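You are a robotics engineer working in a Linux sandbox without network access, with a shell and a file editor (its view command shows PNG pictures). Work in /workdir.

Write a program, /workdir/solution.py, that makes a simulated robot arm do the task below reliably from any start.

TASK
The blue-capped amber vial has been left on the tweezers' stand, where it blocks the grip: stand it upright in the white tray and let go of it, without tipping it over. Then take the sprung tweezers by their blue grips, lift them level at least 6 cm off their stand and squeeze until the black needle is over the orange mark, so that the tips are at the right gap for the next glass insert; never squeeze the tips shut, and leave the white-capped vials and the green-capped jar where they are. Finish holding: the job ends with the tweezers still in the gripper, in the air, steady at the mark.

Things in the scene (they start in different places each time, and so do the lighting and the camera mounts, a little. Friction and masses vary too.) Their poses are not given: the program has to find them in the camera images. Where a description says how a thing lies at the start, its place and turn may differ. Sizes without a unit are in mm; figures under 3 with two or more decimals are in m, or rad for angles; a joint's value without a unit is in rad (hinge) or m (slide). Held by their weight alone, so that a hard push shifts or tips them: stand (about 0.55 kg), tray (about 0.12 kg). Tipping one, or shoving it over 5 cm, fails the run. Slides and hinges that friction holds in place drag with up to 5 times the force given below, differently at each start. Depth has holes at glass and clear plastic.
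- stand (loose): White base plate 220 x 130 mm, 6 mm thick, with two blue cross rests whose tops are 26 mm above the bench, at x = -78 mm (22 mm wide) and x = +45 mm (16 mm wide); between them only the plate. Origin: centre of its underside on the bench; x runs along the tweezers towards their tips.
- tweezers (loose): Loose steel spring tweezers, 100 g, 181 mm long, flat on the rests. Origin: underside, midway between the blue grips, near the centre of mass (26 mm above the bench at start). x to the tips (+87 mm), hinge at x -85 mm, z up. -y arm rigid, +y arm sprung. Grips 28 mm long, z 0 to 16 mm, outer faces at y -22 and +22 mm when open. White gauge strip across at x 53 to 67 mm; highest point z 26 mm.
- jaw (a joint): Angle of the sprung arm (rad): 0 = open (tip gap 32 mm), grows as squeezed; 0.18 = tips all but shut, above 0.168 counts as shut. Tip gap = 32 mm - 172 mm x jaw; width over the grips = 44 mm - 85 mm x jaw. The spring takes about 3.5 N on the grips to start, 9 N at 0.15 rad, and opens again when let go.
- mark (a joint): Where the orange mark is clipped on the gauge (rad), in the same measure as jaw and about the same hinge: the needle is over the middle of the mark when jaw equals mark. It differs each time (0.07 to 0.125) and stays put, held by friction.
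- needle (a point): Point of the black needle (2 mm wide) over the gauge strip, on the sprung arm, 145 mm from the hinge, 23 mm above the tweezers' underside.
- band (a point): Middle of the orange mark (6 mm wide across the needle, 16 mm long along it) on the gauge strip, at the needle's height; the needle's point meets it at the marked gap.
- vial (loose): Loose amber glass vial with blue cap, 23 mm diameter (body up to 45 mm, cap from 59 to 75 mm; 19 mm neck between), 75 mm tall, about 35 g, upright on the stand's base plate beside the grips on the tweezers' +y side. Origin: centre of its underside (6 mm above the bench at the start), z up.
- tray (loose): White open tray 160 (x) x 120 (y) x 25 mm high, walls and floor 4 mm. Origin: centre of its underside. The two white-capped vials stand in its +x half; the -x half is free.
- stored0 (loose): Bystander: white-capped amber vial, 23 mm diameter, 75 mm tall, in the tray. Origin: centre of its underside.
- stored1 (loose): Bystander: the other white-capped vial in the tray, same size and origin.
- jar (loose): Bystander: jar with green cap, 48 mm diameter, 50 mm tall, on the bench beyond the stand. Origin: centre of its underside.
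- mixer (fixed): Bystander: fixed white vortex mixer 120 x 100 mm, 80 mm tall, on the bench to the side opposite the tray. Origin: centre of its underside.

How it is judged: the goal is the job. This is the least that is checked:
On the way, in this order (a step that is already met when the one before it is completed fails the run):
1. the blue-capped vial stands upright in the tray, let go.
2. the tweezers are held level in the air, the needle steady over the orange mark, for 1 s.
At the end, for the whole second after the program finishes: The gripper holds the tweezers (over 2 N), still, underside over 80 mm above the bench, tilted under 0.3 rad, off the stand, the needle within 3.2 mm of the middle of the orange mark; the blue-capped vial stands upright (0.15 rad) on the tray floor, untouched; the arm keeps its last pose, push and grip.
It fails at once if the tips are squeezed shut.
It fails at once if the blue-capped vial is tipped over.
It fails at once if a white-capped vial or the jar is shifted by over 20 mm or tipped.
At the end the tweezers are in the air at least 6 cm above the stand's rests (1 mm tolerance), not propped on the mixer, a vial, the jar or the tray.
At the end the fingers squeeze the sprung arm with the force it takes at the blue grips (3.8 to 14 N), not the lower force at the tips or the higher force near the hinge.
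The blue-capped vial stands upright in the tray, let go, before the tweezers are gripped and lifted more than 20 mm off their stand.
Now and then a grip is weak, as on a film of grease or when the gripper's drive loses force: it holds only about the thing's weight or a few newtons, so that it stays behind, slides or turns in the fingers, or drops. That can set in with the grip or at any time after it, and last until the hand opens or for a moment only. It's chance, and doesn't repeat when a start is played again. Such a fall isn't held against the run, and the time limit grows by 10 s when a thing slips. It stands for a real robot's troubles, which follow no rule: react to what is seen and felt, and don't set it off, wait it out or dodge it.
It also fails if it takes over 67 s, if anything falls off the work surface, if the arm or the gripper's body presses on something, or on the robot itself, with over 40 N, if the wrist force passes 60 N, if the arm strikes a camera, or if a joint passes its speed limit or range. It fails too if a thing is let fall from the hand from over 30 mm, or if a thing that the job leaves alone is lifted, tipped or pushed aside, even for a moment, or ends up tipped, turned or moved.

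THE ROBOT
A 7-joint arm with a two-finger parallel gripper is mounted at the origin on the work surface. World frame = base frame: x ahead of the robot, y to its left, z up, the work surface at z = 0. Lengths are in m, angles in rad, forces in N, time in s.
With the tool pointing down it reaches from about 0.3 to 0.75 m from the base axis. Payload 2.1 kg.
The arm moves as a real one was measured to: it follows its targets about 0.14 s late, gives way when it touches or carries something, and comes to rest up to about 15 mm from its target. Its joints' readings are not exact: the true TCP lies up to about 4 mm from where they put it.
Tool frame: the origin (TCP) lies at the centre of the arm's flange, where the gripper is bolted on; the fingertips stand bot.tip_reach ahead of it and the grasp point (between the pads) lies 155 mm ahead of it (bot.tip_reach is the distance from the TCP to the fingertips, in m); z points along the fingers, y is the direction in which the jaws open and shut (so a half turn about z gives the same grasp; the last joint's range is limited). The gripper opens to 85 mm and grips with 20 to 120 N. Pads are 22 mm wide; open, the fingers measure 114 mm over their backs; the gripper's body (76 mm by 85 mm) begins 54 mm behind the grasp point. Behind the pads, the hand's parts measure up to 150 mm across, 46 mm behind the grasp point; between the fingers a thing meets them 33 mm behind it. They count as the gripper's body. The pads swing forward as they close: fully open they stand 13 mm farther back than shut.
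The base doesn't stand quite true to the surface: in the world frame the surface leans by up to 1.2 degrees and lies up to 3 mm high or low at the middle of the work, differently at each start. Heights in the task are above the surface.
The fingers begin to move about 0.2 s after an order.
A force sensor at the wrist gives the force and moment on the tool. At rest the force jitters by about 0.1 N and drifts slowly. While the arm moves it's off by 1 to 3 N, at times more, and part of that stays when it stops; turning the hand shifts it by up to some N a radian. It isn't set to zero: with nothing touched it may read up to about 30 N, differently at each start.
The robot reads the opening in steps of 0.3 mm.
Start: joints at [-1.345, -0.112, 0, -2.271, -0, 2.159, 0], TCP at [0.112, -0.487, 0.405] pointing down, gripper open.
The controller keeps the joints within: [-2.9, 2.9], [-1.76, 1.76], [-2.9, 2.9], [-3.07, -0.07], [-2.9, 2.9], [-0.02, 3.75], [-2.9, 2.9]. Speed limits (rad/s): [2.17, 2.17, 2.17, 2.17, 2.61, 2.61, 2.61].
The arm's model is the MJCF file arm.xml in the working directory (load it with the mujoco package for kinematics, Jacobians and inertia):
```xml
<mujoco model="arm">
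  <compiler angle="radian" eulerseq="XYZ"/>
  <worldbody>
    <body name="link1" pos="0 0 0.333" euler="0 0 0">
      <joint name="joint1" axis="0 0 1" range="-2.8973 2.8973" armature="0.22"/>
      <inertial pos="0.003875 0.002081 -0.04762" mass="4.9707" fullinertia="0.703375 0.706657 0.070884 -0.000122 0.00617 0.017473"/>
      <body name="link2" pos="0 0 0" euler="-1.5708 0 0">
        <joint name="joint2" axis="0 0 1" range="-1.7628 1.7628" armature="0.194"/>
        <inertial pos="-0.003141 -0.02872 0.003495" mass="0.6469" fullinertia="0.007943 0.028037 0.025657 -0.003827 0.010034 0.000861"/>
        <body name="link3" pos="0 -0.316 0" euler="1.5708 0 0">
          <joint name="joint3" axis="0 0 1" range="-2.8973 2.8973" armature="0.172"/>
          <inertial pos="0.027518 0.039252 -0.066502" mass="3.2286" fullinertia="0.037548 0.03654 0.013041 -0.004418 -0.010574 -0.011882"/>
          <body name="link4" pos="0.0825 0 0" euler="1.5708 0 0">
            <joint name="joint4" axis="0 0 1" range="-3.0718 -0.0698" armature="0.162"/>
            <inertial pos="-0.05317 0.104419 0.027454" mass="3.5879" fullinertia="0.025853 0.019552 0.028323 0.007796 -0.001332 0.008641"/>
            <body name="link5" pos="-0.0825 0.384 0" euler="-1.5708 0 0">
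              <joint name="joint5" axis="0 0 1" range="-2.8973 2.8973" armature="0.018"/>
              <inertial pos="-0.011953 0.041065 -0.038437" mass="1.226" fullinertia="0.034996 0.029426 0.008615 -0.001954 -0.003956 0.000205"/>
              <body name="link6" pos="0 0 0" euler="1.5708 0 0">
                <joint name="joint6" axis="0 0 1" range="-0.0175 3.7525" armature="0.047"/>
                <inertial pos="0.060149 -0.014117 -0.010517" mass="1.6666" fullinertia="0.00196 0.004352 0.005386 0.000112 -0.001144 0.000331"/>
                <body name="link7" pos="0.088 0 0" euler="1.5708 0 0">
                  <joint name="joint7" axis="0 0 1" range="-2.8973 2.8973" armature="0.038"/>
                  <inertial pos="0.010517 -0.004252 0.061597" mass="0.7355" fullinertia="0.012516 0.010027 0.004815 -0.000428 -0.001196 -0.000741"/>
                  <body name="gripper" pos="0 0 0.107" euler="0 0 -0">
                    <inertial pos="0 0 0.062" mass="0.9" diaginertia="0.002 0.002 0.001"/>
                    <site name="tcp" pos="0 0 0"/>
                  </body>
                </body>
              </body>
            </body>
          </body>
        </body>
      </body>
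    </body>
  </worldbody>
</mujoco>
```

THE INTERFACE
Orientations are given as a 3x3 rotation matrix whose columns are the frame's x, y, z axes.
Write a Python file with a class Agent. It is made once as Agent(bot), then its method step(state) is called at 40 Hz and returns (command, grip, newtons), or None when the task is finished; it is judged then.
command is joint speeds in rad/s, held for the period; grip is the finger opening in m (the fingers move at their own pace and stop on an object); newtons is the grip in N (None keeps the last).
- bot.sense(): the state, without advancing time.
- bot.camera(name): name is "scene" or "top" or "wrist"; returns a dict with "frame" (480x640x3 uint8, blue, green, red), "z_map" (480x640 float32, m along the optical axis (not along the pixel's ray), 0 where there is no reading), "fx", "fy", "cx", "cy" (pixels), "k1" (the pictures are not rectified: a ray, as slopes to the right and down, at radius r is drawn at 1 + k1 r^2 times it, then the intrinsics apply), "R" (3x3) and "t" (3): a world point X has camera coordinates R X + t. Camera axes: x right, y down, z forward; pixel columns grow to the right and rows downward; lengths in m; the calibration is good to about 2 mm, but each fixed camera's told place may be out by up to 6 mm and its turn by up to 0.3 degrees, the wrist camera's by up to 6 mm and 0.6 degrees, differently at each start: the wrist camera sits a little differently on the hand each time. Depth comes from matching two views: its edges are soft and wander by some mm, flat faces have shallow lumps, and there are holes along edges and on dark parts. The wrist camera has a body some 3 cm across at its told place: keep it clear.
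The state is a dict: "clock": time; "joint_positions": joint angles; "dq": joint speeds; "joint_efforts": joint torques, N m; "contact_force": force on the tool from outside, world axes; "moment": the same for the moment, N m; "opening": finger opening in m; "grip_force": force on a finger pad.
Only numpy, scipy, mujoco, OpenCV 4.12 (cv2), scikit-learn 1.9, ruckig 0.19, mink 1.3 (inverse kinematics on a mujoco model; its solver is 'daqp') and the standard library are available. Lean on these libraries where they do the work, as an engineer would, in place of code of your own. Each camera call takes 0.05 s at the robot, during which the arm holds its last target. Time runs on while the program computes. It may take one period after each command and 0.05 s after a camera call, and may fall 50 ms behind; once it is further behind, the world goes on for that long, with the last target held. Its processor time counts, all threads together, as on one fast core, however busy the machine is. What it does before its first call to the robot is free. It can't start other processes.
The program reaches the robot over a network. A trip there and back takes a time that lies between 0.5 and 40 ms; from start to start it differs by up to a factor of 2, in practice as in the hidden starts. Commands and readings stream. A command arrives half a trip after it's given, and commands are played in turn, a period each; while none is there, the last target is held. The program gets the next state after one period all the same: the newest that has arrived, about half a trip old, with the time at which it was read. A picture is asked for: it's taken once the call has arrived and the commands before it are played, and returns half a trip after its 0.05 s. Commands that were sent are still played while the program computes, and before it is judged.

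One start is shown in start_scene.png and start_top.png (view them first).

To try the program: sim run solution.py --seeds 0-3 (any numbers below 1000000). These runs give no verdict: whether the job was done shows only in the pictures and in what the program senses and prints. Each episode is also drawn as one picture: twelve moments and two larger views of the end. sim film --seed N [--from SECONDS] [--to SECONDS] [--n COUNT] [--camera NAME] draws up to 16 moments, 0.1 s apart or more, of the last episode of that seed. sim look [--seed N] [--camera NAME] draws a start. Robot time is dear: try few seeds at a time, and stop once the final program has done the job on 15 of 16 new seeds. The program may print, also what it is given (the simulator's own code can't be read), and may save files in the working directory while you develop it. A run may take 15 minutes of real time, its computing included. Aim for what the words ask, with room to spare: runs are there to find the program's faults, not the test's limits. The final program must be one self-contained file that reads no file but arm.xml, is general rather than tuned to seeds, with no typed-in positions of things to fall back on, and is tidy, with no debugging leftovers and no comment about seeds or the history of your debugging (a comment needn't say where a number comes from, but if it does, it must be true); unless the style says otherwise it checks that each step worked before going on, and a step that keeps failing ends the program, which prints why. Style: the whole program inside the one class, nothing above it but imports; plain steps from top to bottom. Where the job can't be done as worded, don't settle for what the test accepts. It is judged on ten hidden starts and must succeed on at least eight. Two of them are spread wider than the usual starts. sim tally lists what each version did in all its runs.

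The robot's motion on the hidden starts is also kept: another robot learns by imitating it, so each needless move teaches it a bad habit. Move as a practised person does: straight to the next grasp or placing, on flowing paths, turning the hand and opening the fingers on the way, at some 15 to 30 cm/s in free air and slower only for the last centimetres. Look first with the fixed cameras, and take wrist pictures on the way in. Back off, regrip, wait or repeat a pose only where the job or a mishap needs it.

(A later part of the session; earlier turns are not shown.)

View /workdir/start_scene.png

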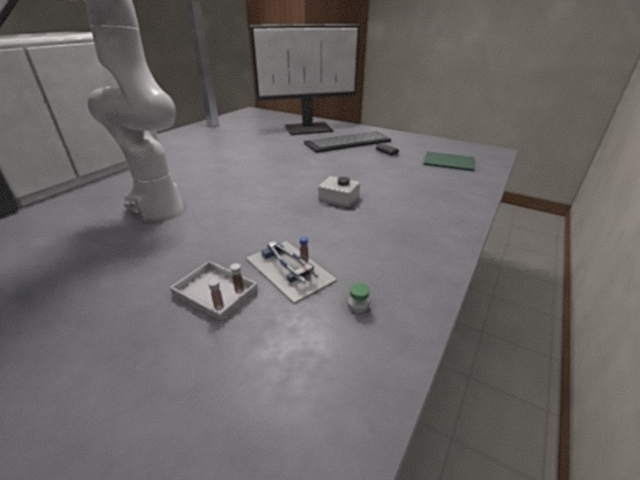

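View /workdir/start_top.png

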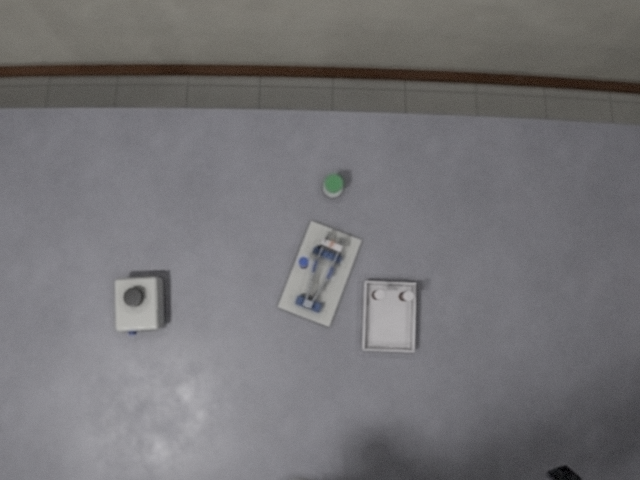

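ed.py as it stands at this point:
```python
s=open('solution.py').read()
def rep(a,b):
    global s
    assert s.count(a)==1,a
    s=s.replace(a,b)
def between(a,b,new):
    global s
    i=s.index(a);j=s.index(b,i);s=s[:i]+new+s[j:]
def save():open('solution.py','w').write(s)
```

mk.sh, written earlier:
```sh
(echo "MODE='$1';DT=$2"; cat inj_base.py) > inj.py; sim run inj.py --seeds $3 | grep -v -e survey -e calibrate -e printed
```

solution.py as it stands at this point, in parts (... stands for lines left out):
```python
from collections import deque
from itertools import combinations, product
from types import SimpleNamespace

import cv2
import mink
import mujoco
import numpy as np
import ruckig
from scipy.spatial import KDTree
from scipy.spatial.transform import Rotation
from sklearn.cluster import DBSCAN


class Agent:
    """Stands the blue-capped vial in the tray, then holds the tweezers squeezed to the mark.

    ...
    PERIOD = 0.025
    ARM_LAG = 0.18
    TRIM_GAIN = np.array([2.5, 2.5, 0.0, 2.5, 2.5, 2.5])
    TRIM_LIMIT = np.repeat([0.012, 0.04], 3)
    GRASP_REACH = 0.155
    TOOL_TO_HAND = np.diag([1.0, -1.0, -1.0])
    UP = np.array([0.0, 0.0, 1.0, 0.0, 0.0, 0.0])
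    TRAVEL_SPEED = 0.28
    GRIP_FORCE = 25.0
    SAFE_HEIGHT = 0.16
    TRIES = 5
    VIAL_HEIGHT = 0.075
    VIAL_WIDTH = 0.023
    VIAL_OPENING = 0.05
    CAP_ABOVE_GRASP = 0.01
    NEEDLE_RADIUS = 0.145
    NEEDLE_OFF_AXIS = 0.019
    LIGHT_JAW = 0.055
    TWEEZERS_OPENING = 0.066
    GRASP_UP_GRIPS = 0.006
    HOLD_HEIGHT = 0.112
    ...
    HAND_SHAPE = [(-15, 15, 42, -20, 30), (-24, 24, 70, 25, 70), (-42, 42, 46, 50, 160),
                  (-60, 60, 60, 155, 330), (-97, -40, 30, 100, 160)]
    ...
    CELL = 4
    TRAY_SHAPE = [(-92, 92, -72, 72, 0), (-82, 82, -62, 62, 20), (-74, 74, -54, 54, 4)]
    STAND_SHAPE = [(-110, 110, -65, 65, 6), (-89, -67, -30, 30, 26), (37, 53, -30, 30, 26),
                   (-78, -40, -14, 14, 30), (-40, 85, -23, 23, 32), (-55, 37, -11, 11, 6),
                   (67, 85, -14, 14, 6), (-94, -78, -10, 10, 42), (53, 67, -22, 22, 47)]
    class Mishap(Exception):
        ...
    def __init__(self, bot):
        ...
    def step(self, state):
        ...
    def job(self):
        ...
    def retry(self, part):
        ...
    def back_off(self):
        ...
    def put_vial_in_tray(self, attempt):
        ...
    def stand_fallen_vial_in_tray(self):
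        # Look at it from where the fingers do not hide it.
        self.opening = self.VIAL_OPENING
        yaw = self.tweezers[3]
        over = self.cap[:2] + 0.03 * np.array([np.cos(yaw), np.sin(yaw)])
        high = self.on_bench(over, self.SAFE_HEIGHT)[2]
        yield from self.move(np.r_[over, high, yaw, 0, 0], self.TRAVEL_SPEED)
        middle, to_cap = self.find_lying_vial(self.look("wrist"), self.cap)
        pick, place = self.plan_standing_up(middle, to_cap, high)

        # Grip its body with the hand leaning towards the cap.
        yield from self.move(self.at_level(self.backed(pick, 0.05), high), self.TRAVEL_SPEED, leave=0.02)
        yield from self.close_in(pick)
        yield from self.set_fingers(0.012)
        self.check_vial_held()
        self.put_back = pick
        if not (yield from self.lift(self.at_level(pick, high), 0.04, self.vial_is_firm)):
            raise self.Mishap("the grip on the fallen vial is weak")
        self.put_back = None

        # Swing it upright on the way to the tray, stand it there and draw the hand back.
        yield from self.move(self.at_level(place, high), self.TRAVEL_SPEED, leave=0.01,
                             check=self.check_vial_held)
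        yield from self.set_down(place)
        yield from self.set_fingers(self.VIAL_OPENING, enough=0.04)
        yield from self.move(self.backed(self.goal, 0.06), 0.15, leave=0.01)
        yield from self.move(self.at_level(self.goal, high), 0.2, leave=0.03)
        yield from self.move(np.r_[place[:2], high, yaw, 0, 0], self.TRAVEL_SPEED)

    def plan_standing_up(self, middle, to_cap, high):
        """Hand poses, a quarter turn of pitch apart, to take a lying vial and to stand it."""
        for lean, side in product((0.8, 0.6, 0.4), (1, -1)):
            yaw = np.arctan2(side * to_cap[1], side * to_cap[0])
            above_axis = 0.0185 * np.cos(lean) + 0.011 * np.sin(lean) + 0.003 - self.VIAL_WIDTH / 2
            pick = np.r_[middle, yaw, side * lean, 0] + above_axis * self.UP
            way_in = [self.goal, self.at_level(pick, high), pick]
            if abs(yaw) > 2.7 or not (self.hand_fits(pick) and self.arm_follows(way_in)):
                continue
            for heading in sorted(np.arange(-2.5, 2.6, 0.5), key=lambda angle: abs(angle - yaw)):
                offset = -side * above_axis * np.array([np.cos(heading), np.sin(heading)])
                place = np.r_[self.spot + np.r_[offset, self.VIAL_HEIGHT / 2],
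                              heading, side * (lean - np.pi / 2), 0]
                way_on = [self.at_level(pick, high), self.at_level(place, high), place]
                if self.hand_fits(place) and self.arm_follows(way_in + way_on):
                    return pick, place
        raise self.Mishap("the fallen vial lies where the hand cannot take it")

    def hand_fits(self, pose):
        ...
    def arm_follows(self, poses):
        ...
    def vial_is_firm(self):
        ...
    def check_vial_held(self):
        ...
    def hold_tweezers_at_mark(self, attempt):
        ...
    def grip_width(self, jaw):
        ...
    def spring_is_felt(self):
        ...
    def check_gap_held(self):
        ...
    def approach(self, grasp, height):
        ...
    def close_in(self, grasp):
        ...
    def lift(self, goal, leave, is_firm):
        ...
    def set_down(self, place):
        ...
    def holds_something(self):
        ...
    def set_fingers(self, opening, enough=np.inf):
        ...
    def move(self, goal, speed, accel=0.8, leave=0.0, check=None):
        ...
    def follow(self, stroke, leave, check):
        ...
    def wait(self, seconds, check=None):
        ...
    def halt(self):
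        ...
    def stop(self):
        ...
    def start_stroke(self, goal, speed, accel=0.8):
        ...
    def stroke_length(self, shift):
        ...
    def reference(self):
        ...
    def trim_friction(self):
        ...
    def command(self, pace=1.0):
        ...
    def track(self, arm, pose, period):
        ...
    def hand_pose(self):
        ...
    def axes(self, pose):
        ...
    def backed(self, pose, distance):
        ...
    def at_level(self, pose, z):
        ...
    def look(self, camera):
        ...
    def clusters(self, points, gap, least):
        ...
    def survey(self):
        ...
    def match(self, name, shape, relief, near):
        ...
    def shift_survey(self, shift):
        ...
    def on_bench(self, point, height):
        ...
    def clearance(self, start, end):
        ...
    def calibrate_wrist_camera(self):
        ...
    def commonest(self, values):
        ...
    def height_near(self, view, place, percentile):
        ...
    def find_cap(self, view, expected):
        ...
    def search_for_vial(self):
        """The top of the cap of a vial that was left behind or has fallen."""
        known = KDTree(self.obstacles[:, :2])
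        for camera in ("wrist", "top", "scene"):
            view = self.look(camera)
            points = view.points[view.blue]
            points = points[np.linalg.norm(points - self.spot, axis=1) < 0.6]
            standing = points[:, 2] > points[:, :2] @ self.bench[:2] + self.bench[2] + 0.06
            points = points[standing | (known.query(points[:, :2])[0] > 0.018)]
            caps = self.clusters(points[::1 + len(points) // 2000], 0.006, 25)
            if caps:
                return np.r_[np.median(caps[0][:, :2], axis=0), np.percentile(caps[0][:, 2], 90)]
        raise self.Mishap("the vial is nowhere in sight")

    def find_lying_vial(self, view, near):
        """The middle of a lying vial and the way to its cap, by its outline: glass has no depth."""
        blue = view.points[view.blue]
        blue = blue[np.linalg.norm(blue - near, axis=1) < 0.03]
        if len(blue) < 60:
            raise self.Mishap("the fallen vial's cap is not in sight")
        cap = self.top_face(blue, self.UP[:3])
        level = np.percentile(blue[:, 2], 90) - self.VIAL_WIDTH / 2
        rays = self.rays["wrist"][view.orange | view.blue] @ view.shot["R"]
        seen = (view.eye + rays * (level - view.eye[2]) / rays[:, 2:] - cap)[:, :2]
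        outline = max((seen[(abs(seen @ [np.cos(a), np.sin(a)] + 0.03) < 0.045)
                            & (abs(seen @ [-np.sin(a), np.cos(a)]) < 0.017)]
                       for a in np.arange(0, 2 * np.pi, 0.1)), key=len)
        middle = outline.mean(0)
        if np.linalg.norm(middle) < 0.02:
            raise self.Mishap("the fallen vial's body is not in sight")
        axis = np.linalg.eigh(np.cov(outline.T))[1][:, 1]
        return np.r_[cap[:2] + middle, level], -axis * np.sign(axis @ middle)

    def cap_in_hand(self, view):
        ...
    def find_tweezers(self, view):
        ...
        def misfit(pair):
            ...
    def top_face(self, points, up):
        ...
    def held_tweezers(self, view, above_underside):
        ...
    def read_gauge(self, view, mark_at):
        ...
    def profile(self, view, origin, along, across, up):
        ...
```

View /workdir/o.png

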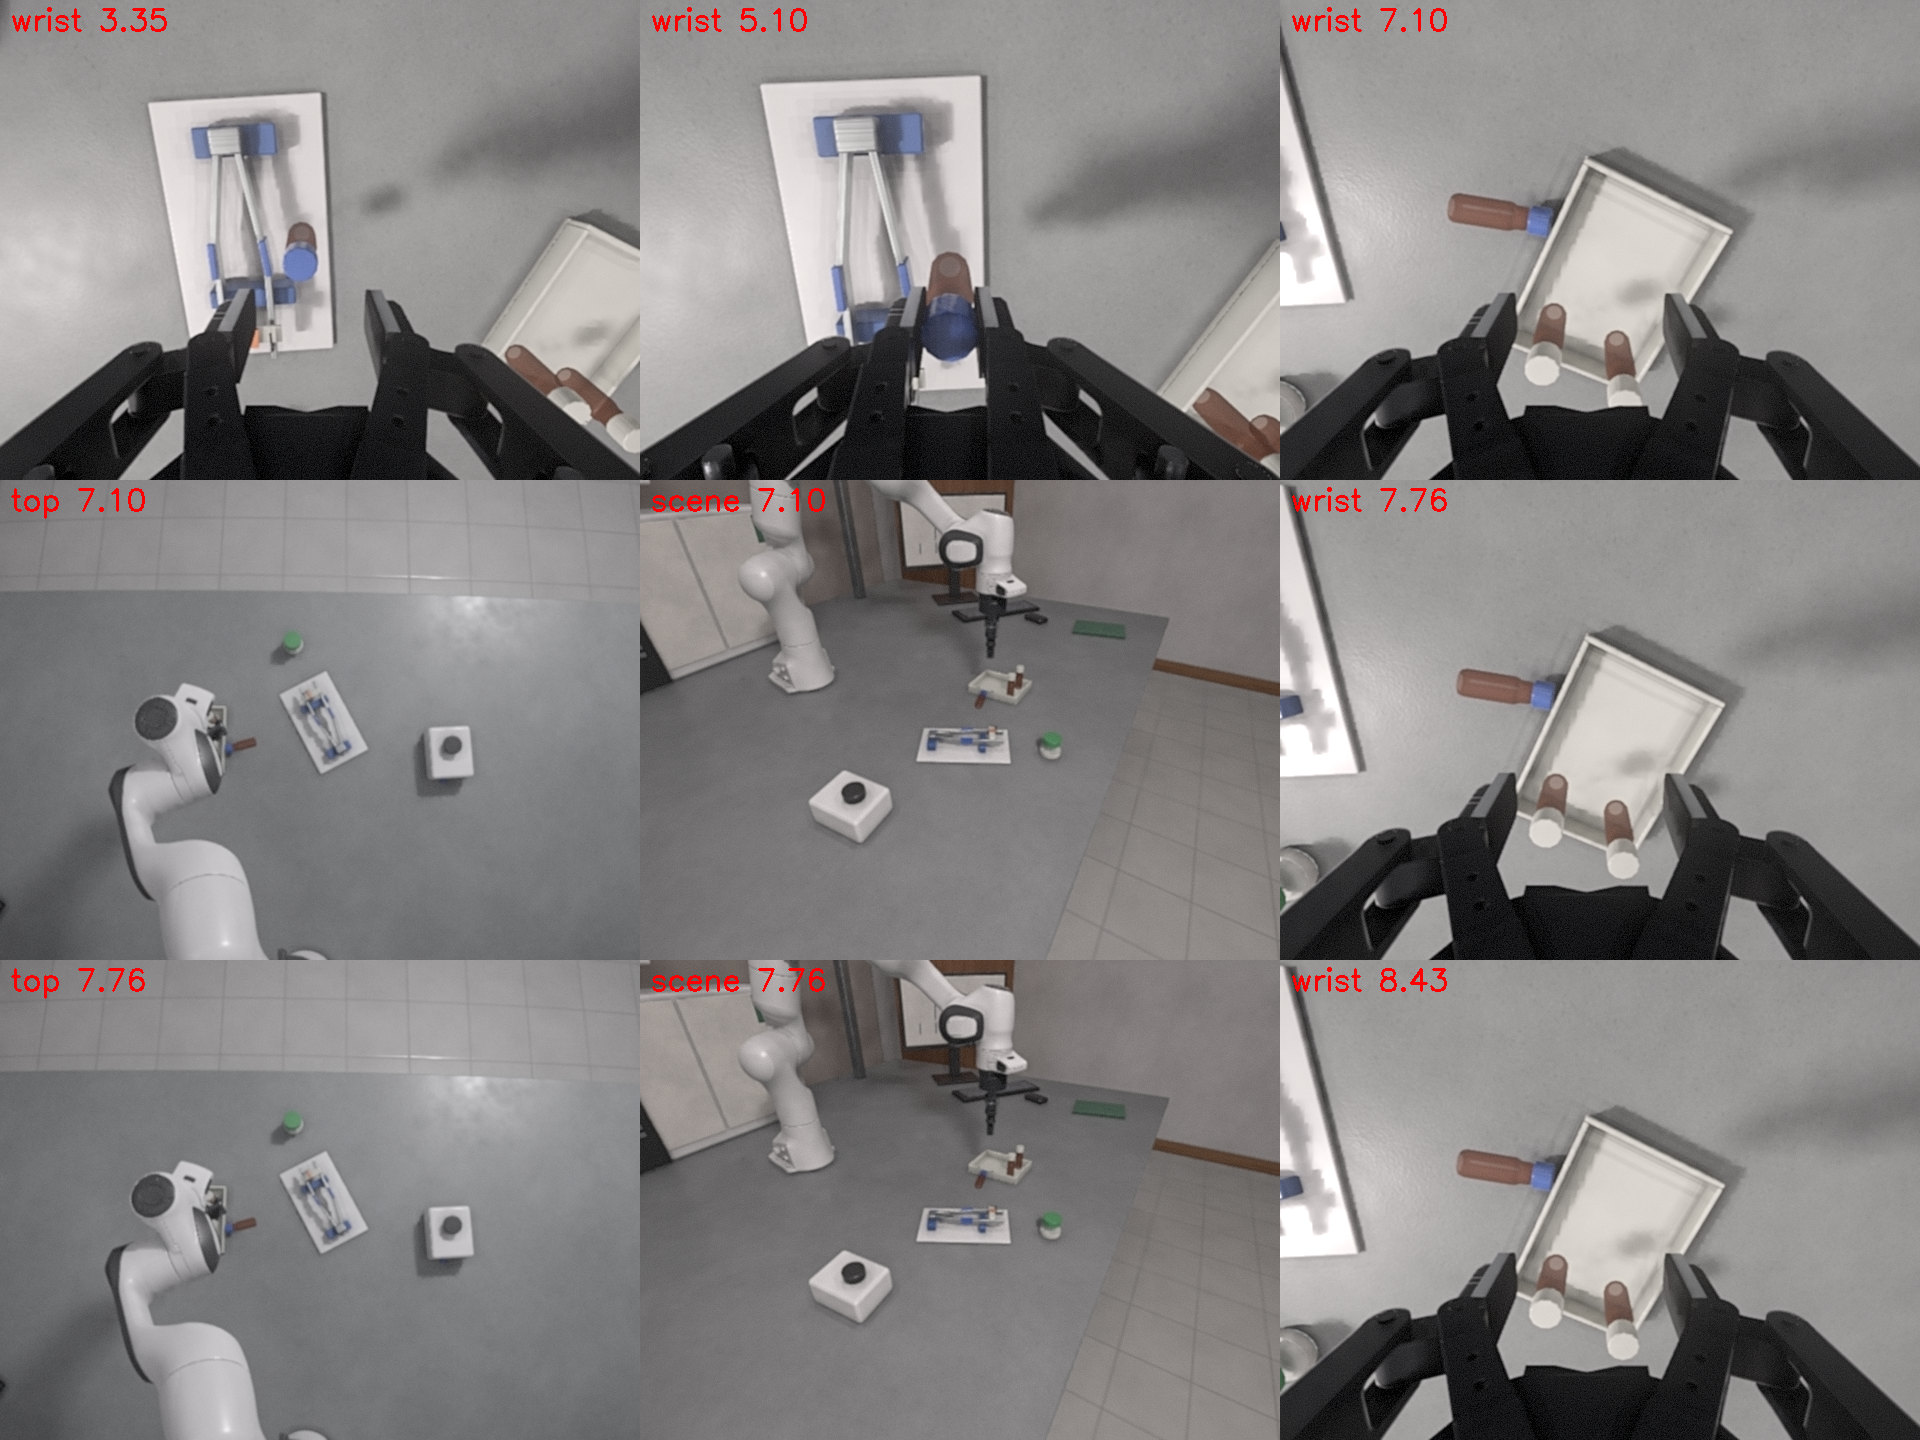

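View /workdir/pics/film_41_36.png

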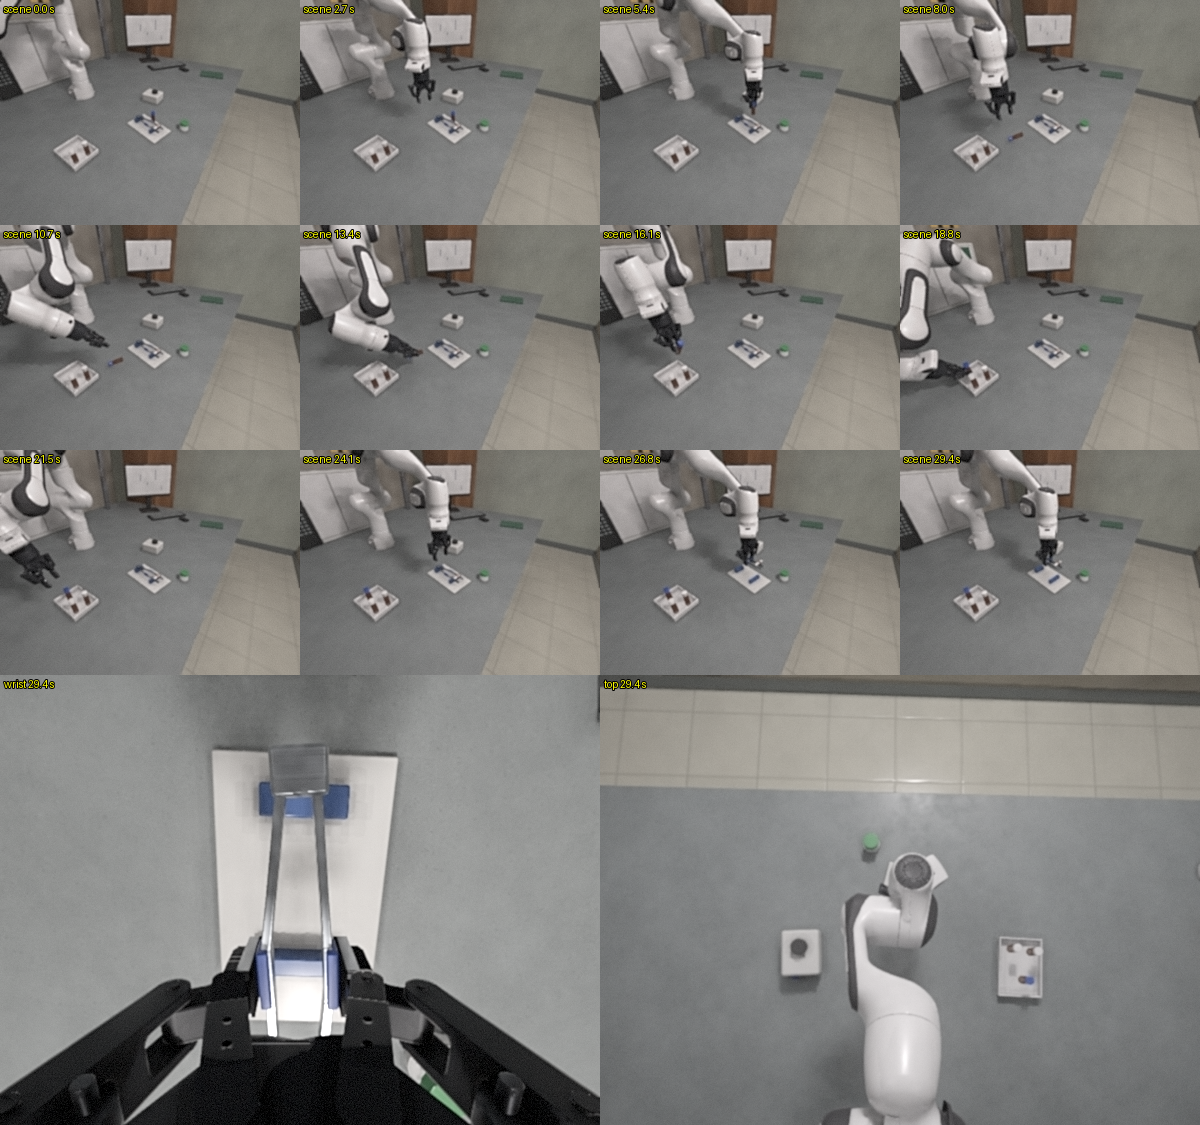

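```bash
cd /workdir; python - <<'E'
from ed import *
rep("from scipy.spatial import KDTree\n","")
between("        known = KDTree","            caps = self.clusters(points[::1",'''        reach = np.linalg.norm(self.tweezers[:3] - self.spot) + 0.08
        for camera in ("wrist", "top", "scene"):
            view = self.look(camera)
            points = view.points[view.blue]
            points = points[np.linalg.norm(points - self.spot, axis=1) < reach]
            on_stand = abs((points - self.tweezers[:3]) @ self.axes(self.tweezers)) < [0.11, 0.055, 0.032]
            points = points[~on_stand.all(1)]
''')
rep('''"""The middle of a lying vial and the way to its cap, by its outline: glass has no depth."""''','''"""A lying vial's middle, way to its cap and slope, by its outline: glass has no depth."""''')
rep('''        return np.r_[cap[:2] + middle, level], -axis * np.sign(axis @ middle)''','''        floor = self.height_near(view, self.on_bench(cap[:2] + 1.5 * middle, 0), 30)
        slope = max(level - floor - self.VIAL_WIDTH / 2, 0) / 0.067
        return np.r_[cap[:2] + middle, level - 0.03 * slope], -axis * np.sign(axis @ middle), slope''')
rep('''        middle, to_cap = self.find_lying_vial(self.look("wrist"), self.cap)
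        pick, place = self.plan_standing_up(middle, to_cap, high)''','''        pick, place = self.plan_standing_up(*self.find_lying_vial(self.look("wrist"), self.cap), high)''')
rep("middle, to_cap, high):","middle, to_cap, slope, high):")
rep("            above_axis = 0.0185 * np.cos(lean) + 0.011 * np.sin(lean) + 0.003 - self.VIAL_WIDTH / 2\n","            pad_corner = 0.0185 * np.cos(lean) + 0.011 * np.sin(lean)\n            above_axis = pad_corner + 0.003 - (self.VIAL_WIDTH + slope * self.VIAL_HEIGHT) / 2\n")
rep("side * (lean - np.pi / 2)","side * (lean + slope - np.pi / 2)")
rep('''"""Hand poses, a quarter turn of pitch apart, to take a lying vial and to stand it."""''','''"""Hand poses to take a lying vial and, pitched the other way, to stand it in the tray."""''')
save()
E
bash mk.sh drop_vial 1.0 38-38; cat solution.py; awk 'length>110' solution.py
```

```text
seed 38: ran (11.1 s, 0.21 s of it while the program computed)
  peaks (forces smoothed over 0.04 s; joint_speed as a share of its limit): {'wrist_N': 1.99, 'joint_speed': 0.3}
    3.34 find_cap [586.9, 5.0, 82.4]
    5.09 find_cap [586.7, 3.2, 109.0]
    put_vial_in_tray: the vial is not between the fingers.
    7.09 search_for_vial [535.1, 193.8, 20.6]
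    7.78 find_lying_vial [547.1, 165.0, 9.0, -301.6, 953.4, 0.0]
    put_vial_in_tray: the fallen vial lies where the hand cannot take it.
    8.12 search_for_vial [535.8, 194.1, 20.5]
    8.35 find_lying_vial [547.1, 165.0, 9.1, -299.9, 954.0, 0.0]
    put_vial_in_tray: the fallen vial lies where the hand cannot take it.
    8.71 search_for_vial [536.1, 194.0, 20.5]
    8.88 find_lying_vial [547.2, 164.9, 9.1, -300.0, 953.9, 0.0]
    put_vial_in_tray: the fallen vial lies where the hand cannot take it.
    9.24 search_for_vial [536.0, 194.1, 20.5]
    9.39 find_lying_vial [547.2, 164.9, 9.1, -300.0, 953.9, 0.0]
    put_vial_in_tray: the fallen vial lies where the hand cannot take it.
    Stopped: put_vial_in_tray failed 5 times.
    end 9.74 opening 62.99 force 0.00
    d/run_1799219710_23052.pk
seed 38 drawn, picture: /workdir/pics/film_43_38.png
1 run
from collections import deque
from itertools import combinations, product
from types import SimpleNamespace

import cv2
import mink
import mujoco
import numpy as np
import ruckig
from scipy.spatial.transform import Rotation
from sklearn.cluster import DBSCAN


class Agent:
    """Stands the blue-capped vial in the tray, then holds the tweezers squeezed to the mark.

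    The steps are generators that yield one command a period. A pose is (x, y, z, yaw, pitch,
    roll) of the hand frame: origin between the pads, y along the jaws' travel, z up the fingers.
    """

    PERIOD = 0.025
    ARM_LAG = 0.18
    TRIM_GAIN = np.array([2.5, 2.5, 0.0, 2.5, 2.5, 2.5])
    TRIM_LIMIT = np.repeat([0.012, 0.04], 3)
    GRASP_REACH = 0.155
    TOOL_TO_HAND = np.diag([1.0, -1.0, -1.0])
    UP = np.array([0.0, 0.0, 1.0, 0.0, 0.0, 0.0])
    TRAVEL_SPEED = 0.28
    GRIP_FORCE = 25.0
    SAFE_HEIGHT = 0.16
    TRIES = 5

    VIAL_HEIGHT = 0.075
    VIAL_WIDTH = 0.023
    VIAL_OPENING = 0.05
    CAP_ABOVE_GRASP = 0.01
    NEEDLE_RADIUS = 0.145
    NEEDLE_OFF_AXIS = 0.019
    LIGHT_JAW = 0.055
    TWEEZERS_OPENING = 0.066
    GRASP_UP_GRIPS = 0.006
    HOLD_HEIGHT = 0.112

    # Room for the fingers, linkage, body, wrist and camera: x from, x to, half width, z from, z to (mm).
    HAND_SHAPE = [(-15, 15, 42, -20, 30), (-24, 24, 70, 25, 70), (-42, 42, 46, 50, 160),
                  (-60, 60, 60, 155, 330), (-97, -40, 30, 100, 160)]

    # Shapes seen from above, as boxes drawn in turn: x from, x to, y from, y to, top (mm).
    CELL = 4
    TRAY_SHAPE = [(-92, 92, -72, 72, 0), (-82, 82, -62, 62, 20), (-74, 74, -54, 54, 4)]
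    STAND_SHAPE = [(-110, 110, -65, 65, 6), (-89, -67, -30, 30, 26), (37, 53, -30, 30, 26),
                   (-78, -40, -14, 14, 30), (-40, 85, -23, 23, 32), (-55, 37, -11, 11, 6),
                   (67, 85, -14, 14, 6), (-94, -78, -10, 10, 42), (53, 67, -22, 22, 47)]

    class Mishap(Exception):
        """A step did not work; the message says why."""

    def __init__(self, bot):
        self.bot = bot
        model = mujoco.MjModel.from_xml_path("arm.xml")
        self.target = mink.Configuration(model)
        self.measured = mink.Configuration(model)
        self.tool_task = mink.FrameTask("tcp", "site", 1.0, 0.5)
        self.elbow_task = mink.PostureTask(model, cost=[0, 0, 0.1, 0, 0, 0, 0])
        self.elbow_task.set_target(np.zeros(7))
        self.limits = [mink.ConfigurationLimit(model, min_distance_from_limits=0.05),
                       mink.VelocityLimit(model, {f"joint{i}": 1.7 for i in range(1, 8)})]
        self.strokes = []
        self.history = deque(maxlen=16)
        self.trim = np.zeros(6)
        self.opening = 0.085
        self.put_back = None
        self.mark = None
        self.rays = {}
        self.hand_in_camera = None
        self.mount_error = np.zeros(3)
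        self.steps = self.job()

    def step(self, state):
        self.state = state
        return next(self.steps, None)

    # ---- The job ----

    def job(self):
        self.target.update(self.state["joint_positions"])
        self.goal = self.hand_pose()
        try:
            self.survey()
            self.calibrate_wrist_camera()
            yield from self.retry(self.put_vial_in_tray)
            yield from self.retry(self.hold_tweezers_at_mark)
            print("Done: the vial is in the tray and the tweezers are held at the mark.")
        except self.Mishap as why:
            print(f"Stopped: {why}.")

    def retry(self, part):
        for attempt in range(self.TRIES):
            try:
                return (yield from part(attempt))
            except self.Mishap as why:
                print(f"{part.__name__}: {why}.")
                yield from self.back_off()
        raise self.Mishap(f"{part.__name__} failed {self.TRIES} times")

    def back_off(self):
        """After a mishap: put back what is still held, open the fingers and rise clear."""
        yield from self.halt()
        if self.put_back is not None and self.holds_something() and self.goal[2] > self.put_back[2]:
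            yield from self.set_down(self.put_back)
        self.put_back = None
        yield from self.set_fingers(self.TWEEZERS_OPENING, enough=0.05)
        clear = max(self.on_bench(self.goal, self.SAFE_HEIGHT)[2], self.goal[2])
        yield from self.move(self.at_level(self.goal, clear), 0.2, leave=0.005)

    def put_vial_in_tray(self, attempt):
        if attempt:
            self.cap = self.search_for_vial()
            if self.cap[2] < self.on_bench(self.cap, 0.06)[2]:
                yield from self.stand_fallen_vial_in_tray()
                self.cap = self.find_cap(self.look("wrist"), self.spot + [0, 0, self.VIAL_HEIGHT])
            if np.linalg.norm(self.cap[:2] - self.spot[:2]) < 0.025:
                return

        # Come in over the vial and correct the aim with a wrist picture.
        self.opening = self.VIAL_OPENING
        grasp = np.r_[self.cap, self.tweezers[3], 0, 0] - self.CAP_ABOVE_GRASP * self.UP
        yield from self.approach(grasp, 0.085)
        cap = self.find_cap(self.look("wrist"), self.cap)
        if not attempt:
            self.shift_survey(cap - self.cap)
        grasp[:3] = cap - [0, 0, self.CAP_ABOVE_GRASP]
        yield from self.close_in(grasp)

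        # Grip it by the cap and lift it clear of what is in the way; regrip if the grip is weak.
        rise = self.clearance(cap, self.spot) - (cap[2] - self.VIAL_HEIGHT)
        for _ in range(self.TRIES):
            yield from self.set_fingers(0.012)
            self.check_vial_held()
            self.put_back = grasp
            if (yield from self.lift(grasp + rise * self.UP, 0.25 * rise, self.vial_is_firm)):
                break
            print("The grip on the vial is weak: gripping again.")
            self.check_vial_held()
            yield from self.set_down(grasp)
            self.start_stroke(grasp, 0.05)
            yield from self.set_fingers(0.035)
        else:
            raise self.Mishap("the grip on the vial stays weak")

        # Carry it over, once it is seen to have come along.
        carry = self.start_stroke(np.r_[self.spot[:2], self.goal[2:]], self.TRAVEL_SPEED)
        yield from self.wait(0.1, self.check_vial_held)
        if self.cap_in_hand(self.look("wrist"))[2] < self.CAP_ABOVE_GRASP - 0.01:
            raise self.Mishap("the vial slides in the fingers")
        self.put_back = None
        yield from self.follow(carry, 0.02, self.check_vial_held)

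        # Stand it on the tray's floor and let go.
        view = self.look("wrist")
        cap = self.cap_in_hand(view)
        top = self.height_near(view, self.spot, 50) + self.VIAL_HEIGHT
        yield from self.set_down(np.r_[self.spot[:2], top - cap[2], grasp[3:]])
        self.cap = np.r_[self.hand_pose()[:2] + cap[:2], top]
        yield from self.set_fingers(self.TWEEZERS_OPENING, enough=0.035)

        # Rise, and see that it stands.
        yield from self.move(self.goal + 0.075 * self.UP, 0.2, leave=0.015)
        self.find_cap(self.look("wrist"), self.cap)

    def stand_fallen_vial_in_tray(self):
        # Look at it from where the fingers do not hide it.
        self.opening = self.VIAL_OPENING
        yaw = self.tweezers[3]
        over = self.cap[:2] + 0.03 * np.array([np.cos(yaw), np.sin(yaw)])
        high = self.on_bench(over, self.SAFE_HEIGHT)[2]
        yield from self.move(np.r_[over, high, yaw, 0, 0], self.TRAVEL_SPEED)
        pick, place = self.plan_standing_up(*self.find_lying_vial(self.look("wrist"), self.cap), high)

        # Grip its body with the hand leaning towards the cap.
        yield from self.move(self.at_level(self.backed(pick, 0.05), high), self.TRAVEL_SPEED, leave=0.02)
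        yield from self.close_in(pick)
        yield from self.set_fingers(0.012)
        self.check_vial_held()
        self.put_back = pick
        if not (yield from self.lift(self.at_level(pick, high), 0.04, self.vial_is_firm)):
            raise self.Mishap("the grip on the fallen vial is weak")
        self.put_back = None

        # Swing it upright on the way to the tray, stand it there and draw the hand back.
        yield from self.move(self.at_level(place, high), self.TRAVEL_SPEED, leave=0.01,
                             check=self.check_vial_held)
        yield from self.set_down(place)
        yield from self.set_fingers(self.VIAL_OPENING, enough=0.04)
        yield from self.move(self.backed(self.goal, 0.06), 0.15, leave=0.01)
        yield from self.move(self.at_level(self.goal, high), 0.2, leave=0.03)
        yield from self.move(np.r_[place[:2], high, yaw, 0, 0], self.TRAVEL_SPEED)

    def plan_standing_up(self, middle, to_cap, slope, high):
        """Hand poses to take a lying vial and, pitched the other way, to stand it in the tray."""
        for lean, side in product((0.8, 0.6, 0.4), (1, -1)):
            yaw = np.arctan2(side * to_cap[1], side * to_cap[0])
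            pad_corner = 0.0185 * np.cos(lean) + 0.011 * np.sin(lean)
            above_axis = pad_corner + 0.003 - (self.VIAL_WIDTH + slope * self.VIAL_HEIGHT) / 2
            pick = np.r_[middle, yaw, side * lean, 0] + above_axis * self.UP
            way_in = [self.goal, self.at_level(pick, high), pick]
            if abs(yaw) > 2.7 or not (self.hand_fits(pick) and self.arm_follows(way_in)):
                continue
            for heading in sorted(np.arange(-2.5, 2.6, 0.5), key=lambda angle: abs(angle - yaw)):
                offset = -side * above_axis * np.array([np.cos(heading), np.sin(heading)])
                place = np.r_[self.spot + np.r_[offset, self.VIAL_HEIGHT / 2],
                              heading, side * (lean + slope - np.pi / 2), 0]
                way_on = [self.at_level(pick, high), self.at_level(place, high), place]
                if self.hand_fits(place) and self.arm_follows(way_in + way_on):
                    return pick, place
        raise self.Mishap("the fallen vial lies where the hand cannot take it")

    def hand_fits(self, pose):
        x, y, z = (1000 * (self.obstacles - pose[:3]) @ self.axes(pose)).T
        return not any(np.any((x > x0) & (x < x1) & (abs(y) < half) & (z > z0) & (z < z1))
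                       for x0, x1, half, z0, z1 in self.HAND_SHAPE)

    def arm_follows(self, poses):
        """Whether the arm can go through some poses without stretching its wrist straight."""
        trial = mink.Configuration(self.target.model, self.target.q)
        for start, end in zip(poses, poses[1:]):
            for pose in np.linspace(start, end, 2 + int(self.stroke_length(end - start) / 0.02)):
                self.track(trial, pose, 0.08)
                if np.linalg.norm(self.tool_task.compute_error(trial)) > 0.01 or trial.q[5] > 2.9:
                    return False
        return True

    def vial_is_firm(self):
        return self.state["grip_force"] > 0.5 * self.GRIP_FORCE

    def check_vial_held(self):
        if abs(self.state["opening"] - self.VIAL_WIDTH) > 0.005:
            raise self.Mishap("the vial is not between the fingers")

    def hold_tweezers_at_mark(self, attempt):
        # Come in over the tweezers. The gauge is read now, as the hand hides it from close by.
        self.opening = self.TWEEZERS_OPENING
        grasp = np.r_[self.tweezers[:4], 0, 0] + self.GRASP_UP_GRIPS * self.UP
        yield from self.approach(grasp, 0.115 + 0.025 * attempt)
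        view = self.look("wrist")
        self.tweezers, mark_at = self.find_tweezers(view)
        if self.mark is None:
            self.mark = self.read_gauge(view, mark_at)
            self.on_rests = self.tweezers

        # Fallen tweezers may lie low and tilted: keep the fingertips off what they lie on.
        up = self.axes(self.tweezers)[:, 2]
        floor = self.height_near(view, self.on_bench(self.tweezers, 0), 70)
        lowest = floor + 0.02 + 0.025 * np.linalg.norm(up[:2])
        above_underside = max(self.GRASP_UP_GRIPS, (lowest - self.tweezers[2]) / up[2])
        grasp = self.backed(self.tweezers, above_underside)
        yield from self.close_in(grasp)

        # Take them by the grips with a light squeeze, and lift them level.
        yield from self.set_fingers(self.grip_width(self.LIGHT_JAW))
        self.put_back = self.on_rests + above_underside * self.UP
        lifted = np.r_[self.on_bench(grasp, self.HOLD_HEIGHT + above_underside), grasp[3], 0, 0]
        if not (yield from self.lift(lifted, 0.01, self.spring_is_felt)):
            raise self.Mishap("the grip on the tweezers is weak or lost")

        # Squeeze to the mark, and see that they stay level and at that gap.
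        yield from self.set_fingers(self.grip_width(self.mark))
        for _ in range(2):
            yield from self.wait(0.6, self.check_gap_held)
            tilt, sink, shift = self.held_tweezers(self.look("wrist"), above_underside)
            if tilt > 0.18 or sink > 0.01 or abs(shift) > 0.008:
                raise self.Mishap("the tweezers have slipped in the fingers")

    def grip_width(self, jaw):
        return 0.044 - 0.085 * jaw

    def spring_is_felt(self):
        return self.state["grip_force"] > 4 and abs(self.state["opening"] - self.opening) < 0.0008

    def check_gap_held(self):
        if not self.spring_is_felt():
            raise self.Mishap("the fingers do not hold the marked gap")

    # ---- Moving ----

    def approach(self, grasp, height):
        """Travel to a height above a grasp and round the corner into the descent."""
        yield from self.move(grasp + height * self.UP, self.TRAVEL_SPEED, leave=0.03)
        self.start_stroke(grasp, 0.15, accel=0.35)
        yield from self.wait(0.375)

    def close_in(self, grasp):
        """Bend the descent towards the corrected grasp and finish it, unless the hand bumps."""
        force = self.state["contact_force"][2]
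< truncated lines 317-495 >
...ls.max() + 1)]
        return sorted((group for group in groups if len(group) >= least), key=len, reverse=True)

    def survey(self):
        """Find the bench, the vial, the tweezers and a free spot in the tray from the top camera."""
        view = self.look("top")
        x, y, z = np.moveaxis(view.points, 2, 0)
        reachable = (x > 0.25) & (x < 0.85) & (abs(y) < 0.6) & (abs(z) < 0.13)
        points = view.points[reachable].astype(float)

        sample = points[::20]
        basis = np.c_[sample[:, :2], np.ones(len(sample))]
        self.bench = np.array([0, 0, np.median(sample[:, 2])])
        for band in (0.015, 0.008, 0.004):
            flat = abs(sample[:, 2] - basis @ self.bench) < band
            self.bench = np.linalg.lstsq(basis[flat], sample[flat, 2], rcond=None)[0]
        height = points[:, 2] - points[:, :2] @ self.bench[:2] - self.bench[2]

        # The vials' caps are tall and narrow; the bluest is the one to move.
        tall = np.c_[points[:, :2], height, view.blueness[reachable]][height > 0.053]
        caps = [np.median(group, axis=0) for group in self.clusters(tall, 0.012, 20)
                if np.ptp(group[:, :2], axis=0).max() < 0.038 and np.median(group[:, 2]) > 0.064]
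        caps.sort(key=lambda cap: cap[3])
        if len(caps) < 2 or caps[-1][3] < caps[0][3] + 0.08:
            raise self.Mishap("the blue-capped and the white-capped vials are not all in sight")
        self.cap = self.on_bench(caps.pop(), 0.006 + self.VIAL_HEIGHT)
        not_vial = np.linalg.norm(points[:, :2] - self.cap[:2], axis=1) > 0.02
        self.obstacles = points[not_vial & (height > 0.014)]
        relief = np.c_[points[:, :2], height][not_vial]

        origin, yaw = self.match("the tweezers' stand", self.STAND_SHAPE, relief, self.cap)
        self.tweezers = np.r_[self.on_bench(origin, 0.026), yaw, 0, 0]

        # The tray is under the white caps; its other half is free.
        stored = np.mean(caps, axis=0)[:2]
        centre, yaw = self.match("the tray", self.TRAY_SHAPE, relief, stored)
        along = np.array([np.cos(yaw), np.sin(yaw)])
        self.spot = self.on_bench(centre - 0.032 * along * np.sign((stored - centre) @ along), 0.004)

    def match(self, name, shape, relief, near):
        """The place (near a given one) and yaw at which a shape best fits the measured heights."""
        half, search = round(np.hypot(*shape[0][1:4:2]) / self.CELL), round(80 / self.CELL)
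        edges = (np.arange(-half - search, half + search + 2) - 0.5) * self.CELL
        places = 1000 * (relief[:, :2] - near[:2])
        heights = np.clip(1000 * relief[:, 2], 0, max(box[4] for box in shape))
        inside = abs(places).max(1) < edges[-1]
        total = np.histogram2d(*places[inside].T, [edges, edges], weights=heights[inside])[0]
        count = np.histogram2d(*places[inside].T, [edges, edges])[0]
        image = (total / np.maximum(count, 1)).astype(np.float32)

        x, y = np.mgrid[-half:half + 1, -half:half + 1] * self.CELL
        fits = []
        for yaw in np.arange(-np.pi, np.pi, 0.1):
            u, v = x * np.cos(yaw) + y * np.sin(yaw), y * np.cos(yaw) - x * np.sin(yaw)
            template, mask = np.zeros((2, *x.shape), np.float32)
            for x0, x1, y0, y1, top in shape:
                inside = (u >= x0) & (u <= x1) & (v >= y0) & (v <= y1)
                template[inside], mask[inside] = top, 1
            scores = cv2.matchTemplate(image, cv2.blur(template, (3, 3)), cv2.TM_CCOEFF_NORMED, mask=mask)
            _, score, _, (column, row) = cv2.minMaxLoc(scores)
            fits.append((score, row, column, yaw))
        score, row, column, yaw = max(fits)
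        if score < 0.4:
            raise self.Mishap(f"{name} is not in sight")
        return near[:2] + (np.array([row, column]) - search) * self.CELL / 1000, yaw

    def shift_survey(self, shift):
        """Move all that the top camera found by its error, as seen from the wrist."""
        self.bench[2] += shift[2] - self.bench[:2] @ shift[:2]
        for points in (self.cap, self.tweezers[:3], self.spot, self.obstacles):
            points += shift

    def on_bench(self, point, height):
        return np.r_[point[:2], self.bench @ np.r_[point[:2], 1] + height]

    def clearance(self, start, end):
        """The level at which the vial's underside passes safely from one place to another."""
        path = (end - start)[:2]
        offsets = self.obstacles[:, :2] - start[:2]
        share = np.clip(offsets @ path / (path @ path), 0, 1)
        in_way = np.linalg.norm(offsets - share[:, None] * path, axis=1) < 0.035
        return np.max(self.obstacles[in_way, 2], initial=end[2] + 0.021) + 0.028

    def calibrate_wrist_camera(self):
        """Measure how far the camera sits from its told place, by where it sees the open pads."""
        view = self.look("wrist")
        hand = self.hand_pose()
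        axes = self.axes(hand)
        self.hand_in_camera = view.shot["R"] @ axes, view.shot["R"] @ (hand[:3] - view.eye)
        points = (view.points[view.shot["z_map"] < 0.2] - hand[:3]) @ axes
        pads = points[(abs(points[:, 2] - 0.014) < 0.011) & (abs(points[:, 0]) < 0.025)]
        if len(pads) < 300:
            raise self.Mishap("the wrist camera does not see the fingers")
        front = self.commonest(pads[:, 0])
        inner = pads[pads[:, 0] > front + 0.006, 1]
        middle = (self.commonest(inner[inner > 0]) + self.commonest(inner[inner < 0])) / 2
        heel = points[(abs(abs(points[:, 1] - middle) - 0.046) < 0.002) & (points[:, 2] > 0.02)
                      & (abs(points[:, 0] - front - 0.005) < 0.003) & (points[:, 2] < 0.042)]
        self.mount_error = np.array([front + 0.011, middle, self.commonest(heel[:, 2]) - 0.032])

    def commonest(self, values):
        """The middle of the most crowded millimetre among some lengths."""
        values = np.sort(values)
        ends = np.searchsorted(values, values + 0.001)
        start = np.argmax(ends - np.arange(len(values)))
        return values[start:ends[start]].mean()

    def height_near(self, view, place, percentile):
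        """The level of the surface seen round a place."""
        points = view.points[::2, ::2].reshape(-1, 3)
        near = np.hypot(*(points[:, :2] - place[:2]).T) < 0.03
        heights = points[near & (abs(points[:, 2] - place[2]) < 0.02), 2]
        return np.percentile(heights, percentile) if len(heights) > 20 else place[2]

    def find_cap(self, view, expected):
        """The middle of the blue cap's top face, taken by its height since glare can whiten it."""
        offset = view.points - expected.astype(np.float32)
        near = (np.hypot(offset[..., 0], offset[..., 1]) < 0.04) & (abs(offset[..., 2]) < 0.025)
        points, blue = view.points[near], view.points[near & view.blue]
        if len(blue) < 60:
            raise self.Mishap("the blue cap is not where it should be")
        points = points[np.linalg.norm(points - np.median(blue, axis=0), axis=1) < 0.027]
        top = points[abs(points[:, 2] - self.commonest(points[:, 2])) < 0.0015]
        return np.r_[np.percentile(top[:, :2], [5, 95], axis=0).mean(0), np.median(top[:, 2])]

    def search_for_vial(self):
        """The top of the cap of a vial that was left behind or has fallen."""
        reach = np.linalg.norm(self.tweezers[:3] - self.spot) + 0.08
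        for camera in ("wrist", "top", "scene"):
            view = self.look(camera)
            points = view.points[view.blue]
            points = points[np.linalg.norm(points - self.spot, axis=1) < reach]
            on_stand = abs((points - self.tweezers[:3]) @ self.axes(self.tweezers)) < [0.11, 0.055, 0.032]
            points = points[~on_stand.all(1)]
            caps = self.clusters(points[::1 + len(points) // 2000], 0.006, 25)
            if caps:
                return np.r_[np.median(caps[0][:, :2], axis=0), np.percentile(caps[0][:, 2], 90)]
        raise self.Mishap("the vial is nowhere in sight")

    def find_lying_vial(self, view, near):
        """A lying vial's middle, way to its cap and slope, by its outline: glass has no depth."""
        blue = view.points[view.blue]
        blue = blue[np.linalg.norm(blue - near, axis=1) < 0.03]
        if len(blue) < 60:
            raise self.Mishap("the fallen vial's cap is not in sight")
        cap = self.top_face(blue, self.UP[:3])
        level = np.percentile(blue[:, 2], 90) - self.VIAL_WIDTH / 2
        rays = self.rays["wrist"][view.orange | view.blue] @ view.shot["R"]
        seen = (view.eye + rays * (level - view.eye[2]) / rays[:, 2:] - cap)[:, :2]
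        outline = max((seen[(abs(seen @ [np.cos(a), np.sin(a)] + 0.03) < 0.045)
                            & (abs(seen @ [-np.sin(a), np.cos(a)]) < 0.017)]
                       for a in np.arange(0, 2 * np.pi, 0.1)), key=len)
        middle = outline.mean(0)
        if np.linalg.norm(middle) < 0.02:
            raise self.Mishap("the fallen vial's body is not in sight")
        axis = np.linalg.eigh(np.cov(outline.T))[1][:, 1]
        floor = self.height_near(view, self.on_bench(cap[:2] + 1.5 * middle, 0), 30)
        slope = max(level - floor - self.VIAL_WIDTH / 2, 0) / 0.067
        return np.r_[cap[:2] + middle, level - 0.03 * slope], -axis * np.sign(axis @ middle), slope

    def cap_in_hand(self, view):
        """Where the held vial's cap is, from the grasp point along the world's axes."""
        return self.find_cap(view, view.hand_at) - view.hand_at

    def find_tweezers(self, view):
        """The tweezers' pose, from their mark, grips and hinge block, and the mark's middle."""
        orange = view.points[view.orange]
        expected = self.tweezers[:3] + self.axes(self.tweezers) @ [0.06, 0, 0.022]
        marks = self.clusters(orange[np.linalg.norm(orange - expected, axis=1) < 0.12], 0.002, 40)
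        if not marks:
            raise self.Mishap("the orange mark is not in sight")
        mark = min((np.median(group, axis=0) for group in marks),
                   key=lambda place: np.linalg.norm(place - expected))

        # The grips are the two blue patches at the right distances from the mark and each other.
        blue = view.points[view.blue]
        blue = blue[abs(np.linalg.norm(blue - mark, axis=1) - 0.064) < 0.018]
        patches = self.clusters(blue[::1 + len(blue) // 1000], 0.003, 25)

        def misfit(pair):
            a, b = (np.median(patch, axis=0) for patch in pair)
            return np.abs(np.linalg.norm([a - b, a - mark, b - mark], axis=1) - [0.039, 0.064, 0.064]).max()

        grips = min(combinations(patches, 2), key=misfit, default=None)
        if grips is None or misfit(grips) > 0.009:
            raise self.Mishap("the blue grips are not in sight")

        # Above the underside, the hinge block is 14 mm high, the grips 16 mm and the mark 22.5 mm.
        points = view.points[::2, ::2].reshape(-1, 3)
        points = points[abs(np.linalg.norm(points - mark, axis=1) - 0.147) < 0.006]
        up = self.UP[:3]
        for _ in range(3):
            one, other = (self.top_face(grip, up) for grip in grips)
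            middle = (one + other) / 2
            block = points[np.linalg.norm(points - middle - 1.43 * (middle - mark + 0.0065 * up), axis=1) < 0.03]
            if len(block) < 25:
                raise self.Mishap("the tweezers' hinge is not in sight")
            hinge = self.top_face(block, up)
            yaw = np.arctan2(*(middle - hinge)[1::-1])
            pitch = np.arcsin(((hinge - mark)[2] + 0.0085 * up[2]) / 0.146)
            across = (one - other) @ self.axes(np.r_[middle, yaw, pitch, 0])
            roll = np.arctan(across[2] / across[1])
            pose = np.r_[middle, yaw, pitch, roll if abs(roll) > 0.08 else 0]
            along, _, up = self.axes(pose).T
        pose[:3] += ((mark - middle) @ along - 0.06) * along - 0.016 * up
        return pose, mark

    def top_face(self, points, up):
        level = points @ up
        return np.median(points[level > np.percentile(level, 90) - 0.004], axis=0)

    def held_tweezers(self, view, above_underside):
        """How far the held tweezers have tilted, sunk and slid lengthwise in the fingers."""
        points = (view.points[::2, ::2].reshape(-1, 3) - view.hand_at) @ view.hand_axes
        x, y, z = points[(abs(points[:, 1]) < 0.025) & (abs(points[:, 2]) < 0.04)].T
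        arms, block = abs(x + 0.035) < 0.01, x < -0.074
        if arms.sum() < 20 or block.sum() < 50:
            raise self.Mishap("the tweezers are not seen in the hand")
        between = np.mean(np.percentile(y[arms], [5, 95]))
        left, right = (np.percentile(z[arms & side], 70) - 0.012 for side in (y >= between, y <= between))
        underside, block_top = (left + right) / 2, np.median(z[block])
        pitch, roll = (block_top - 0.014 - underside) / 0.051, (left - right) / 0.022
        rear = np.percentile(x[block & (abs(z - block_top) < 0.003)], 2)
        return np.hypot(pitch, roll), 0.035 * pitch - underside - above_underside, rear + 0.094

    def read_gauge(self, view, mark_at):
        """The mark's angle, from its distance to the needle of the open tweezers."""
        across = np.arange(-0.006, 0.025, 0.0002)
        blue, _, red = self.profile(view, mark_at, np.linspace(-0.004, 0.004, 17), across, 0).T
        redness = red - blue
        redness = np.clip(redness - (redness.max() + np.median(redness)) / 2, 0, None)
        mark = np.average(across, weights=redness)

        light = self.profile(view, mark_at, np.linspace(0, 0.005, 11), across, 0.0025).mean(1)
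        darkness = np.minimum(np.roll(light, 9), np.roll(light, -9)) - light
        sideways = (mark_at - self.tweezers[:3]) @ self.axes(self.tweezers)[:, 1] + across
        darkness[abs(sideways - self.NEEDLE_OFF_AXIS) > 0.0025] = 0
        if darkness.max() < 10:
            raise self.Mishap("the needle is not in sight")
        near = abs(across - across[darkness.argmax()]) < 0.001
        needle = np.average(across[near], weights=np.clip(darkness[near], 0, None))
        angle = (needle - mark) / self.NEEDLE_RADIUS
        if not 0.06 < angle < 0.135:
            raise self.Mishap(f"the mark reads {angle:.3f} rad, which is off the gauge")
        return angle

    def profile(self, view, origin, along, across, up):
        """The colours across the tweezers on a level patch near a point, averaged along them."""
        patch = np.stack(np.meshgrid(along, across, [up], indexing="ij"), -1)[:, :, 0]
        shot = view.shot
        seen = (origin + patch @ self.axes(self.tweezers).T - view.eye) @ shot["R"].T
        slopes = seen[..., :2] / seen[..., 2:]
        slopes *= 1 + shot["k1"] * (slopes ** 2).sum(2, keepdims=True)
        pixels = (slopes * [shot["fx"], shot["fy"]] + [shot["cx"], shot["cy"]]).astype(np.float32)
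        return cv2.remap(shot["frame"], pixels, None, cv2.INTER_CUBIC).mean(0)
            block = points[np.linalg.norm(points - middle - 1.43 * (middle - mark + 0.0065 * up), axis=1) < 0.03]
```

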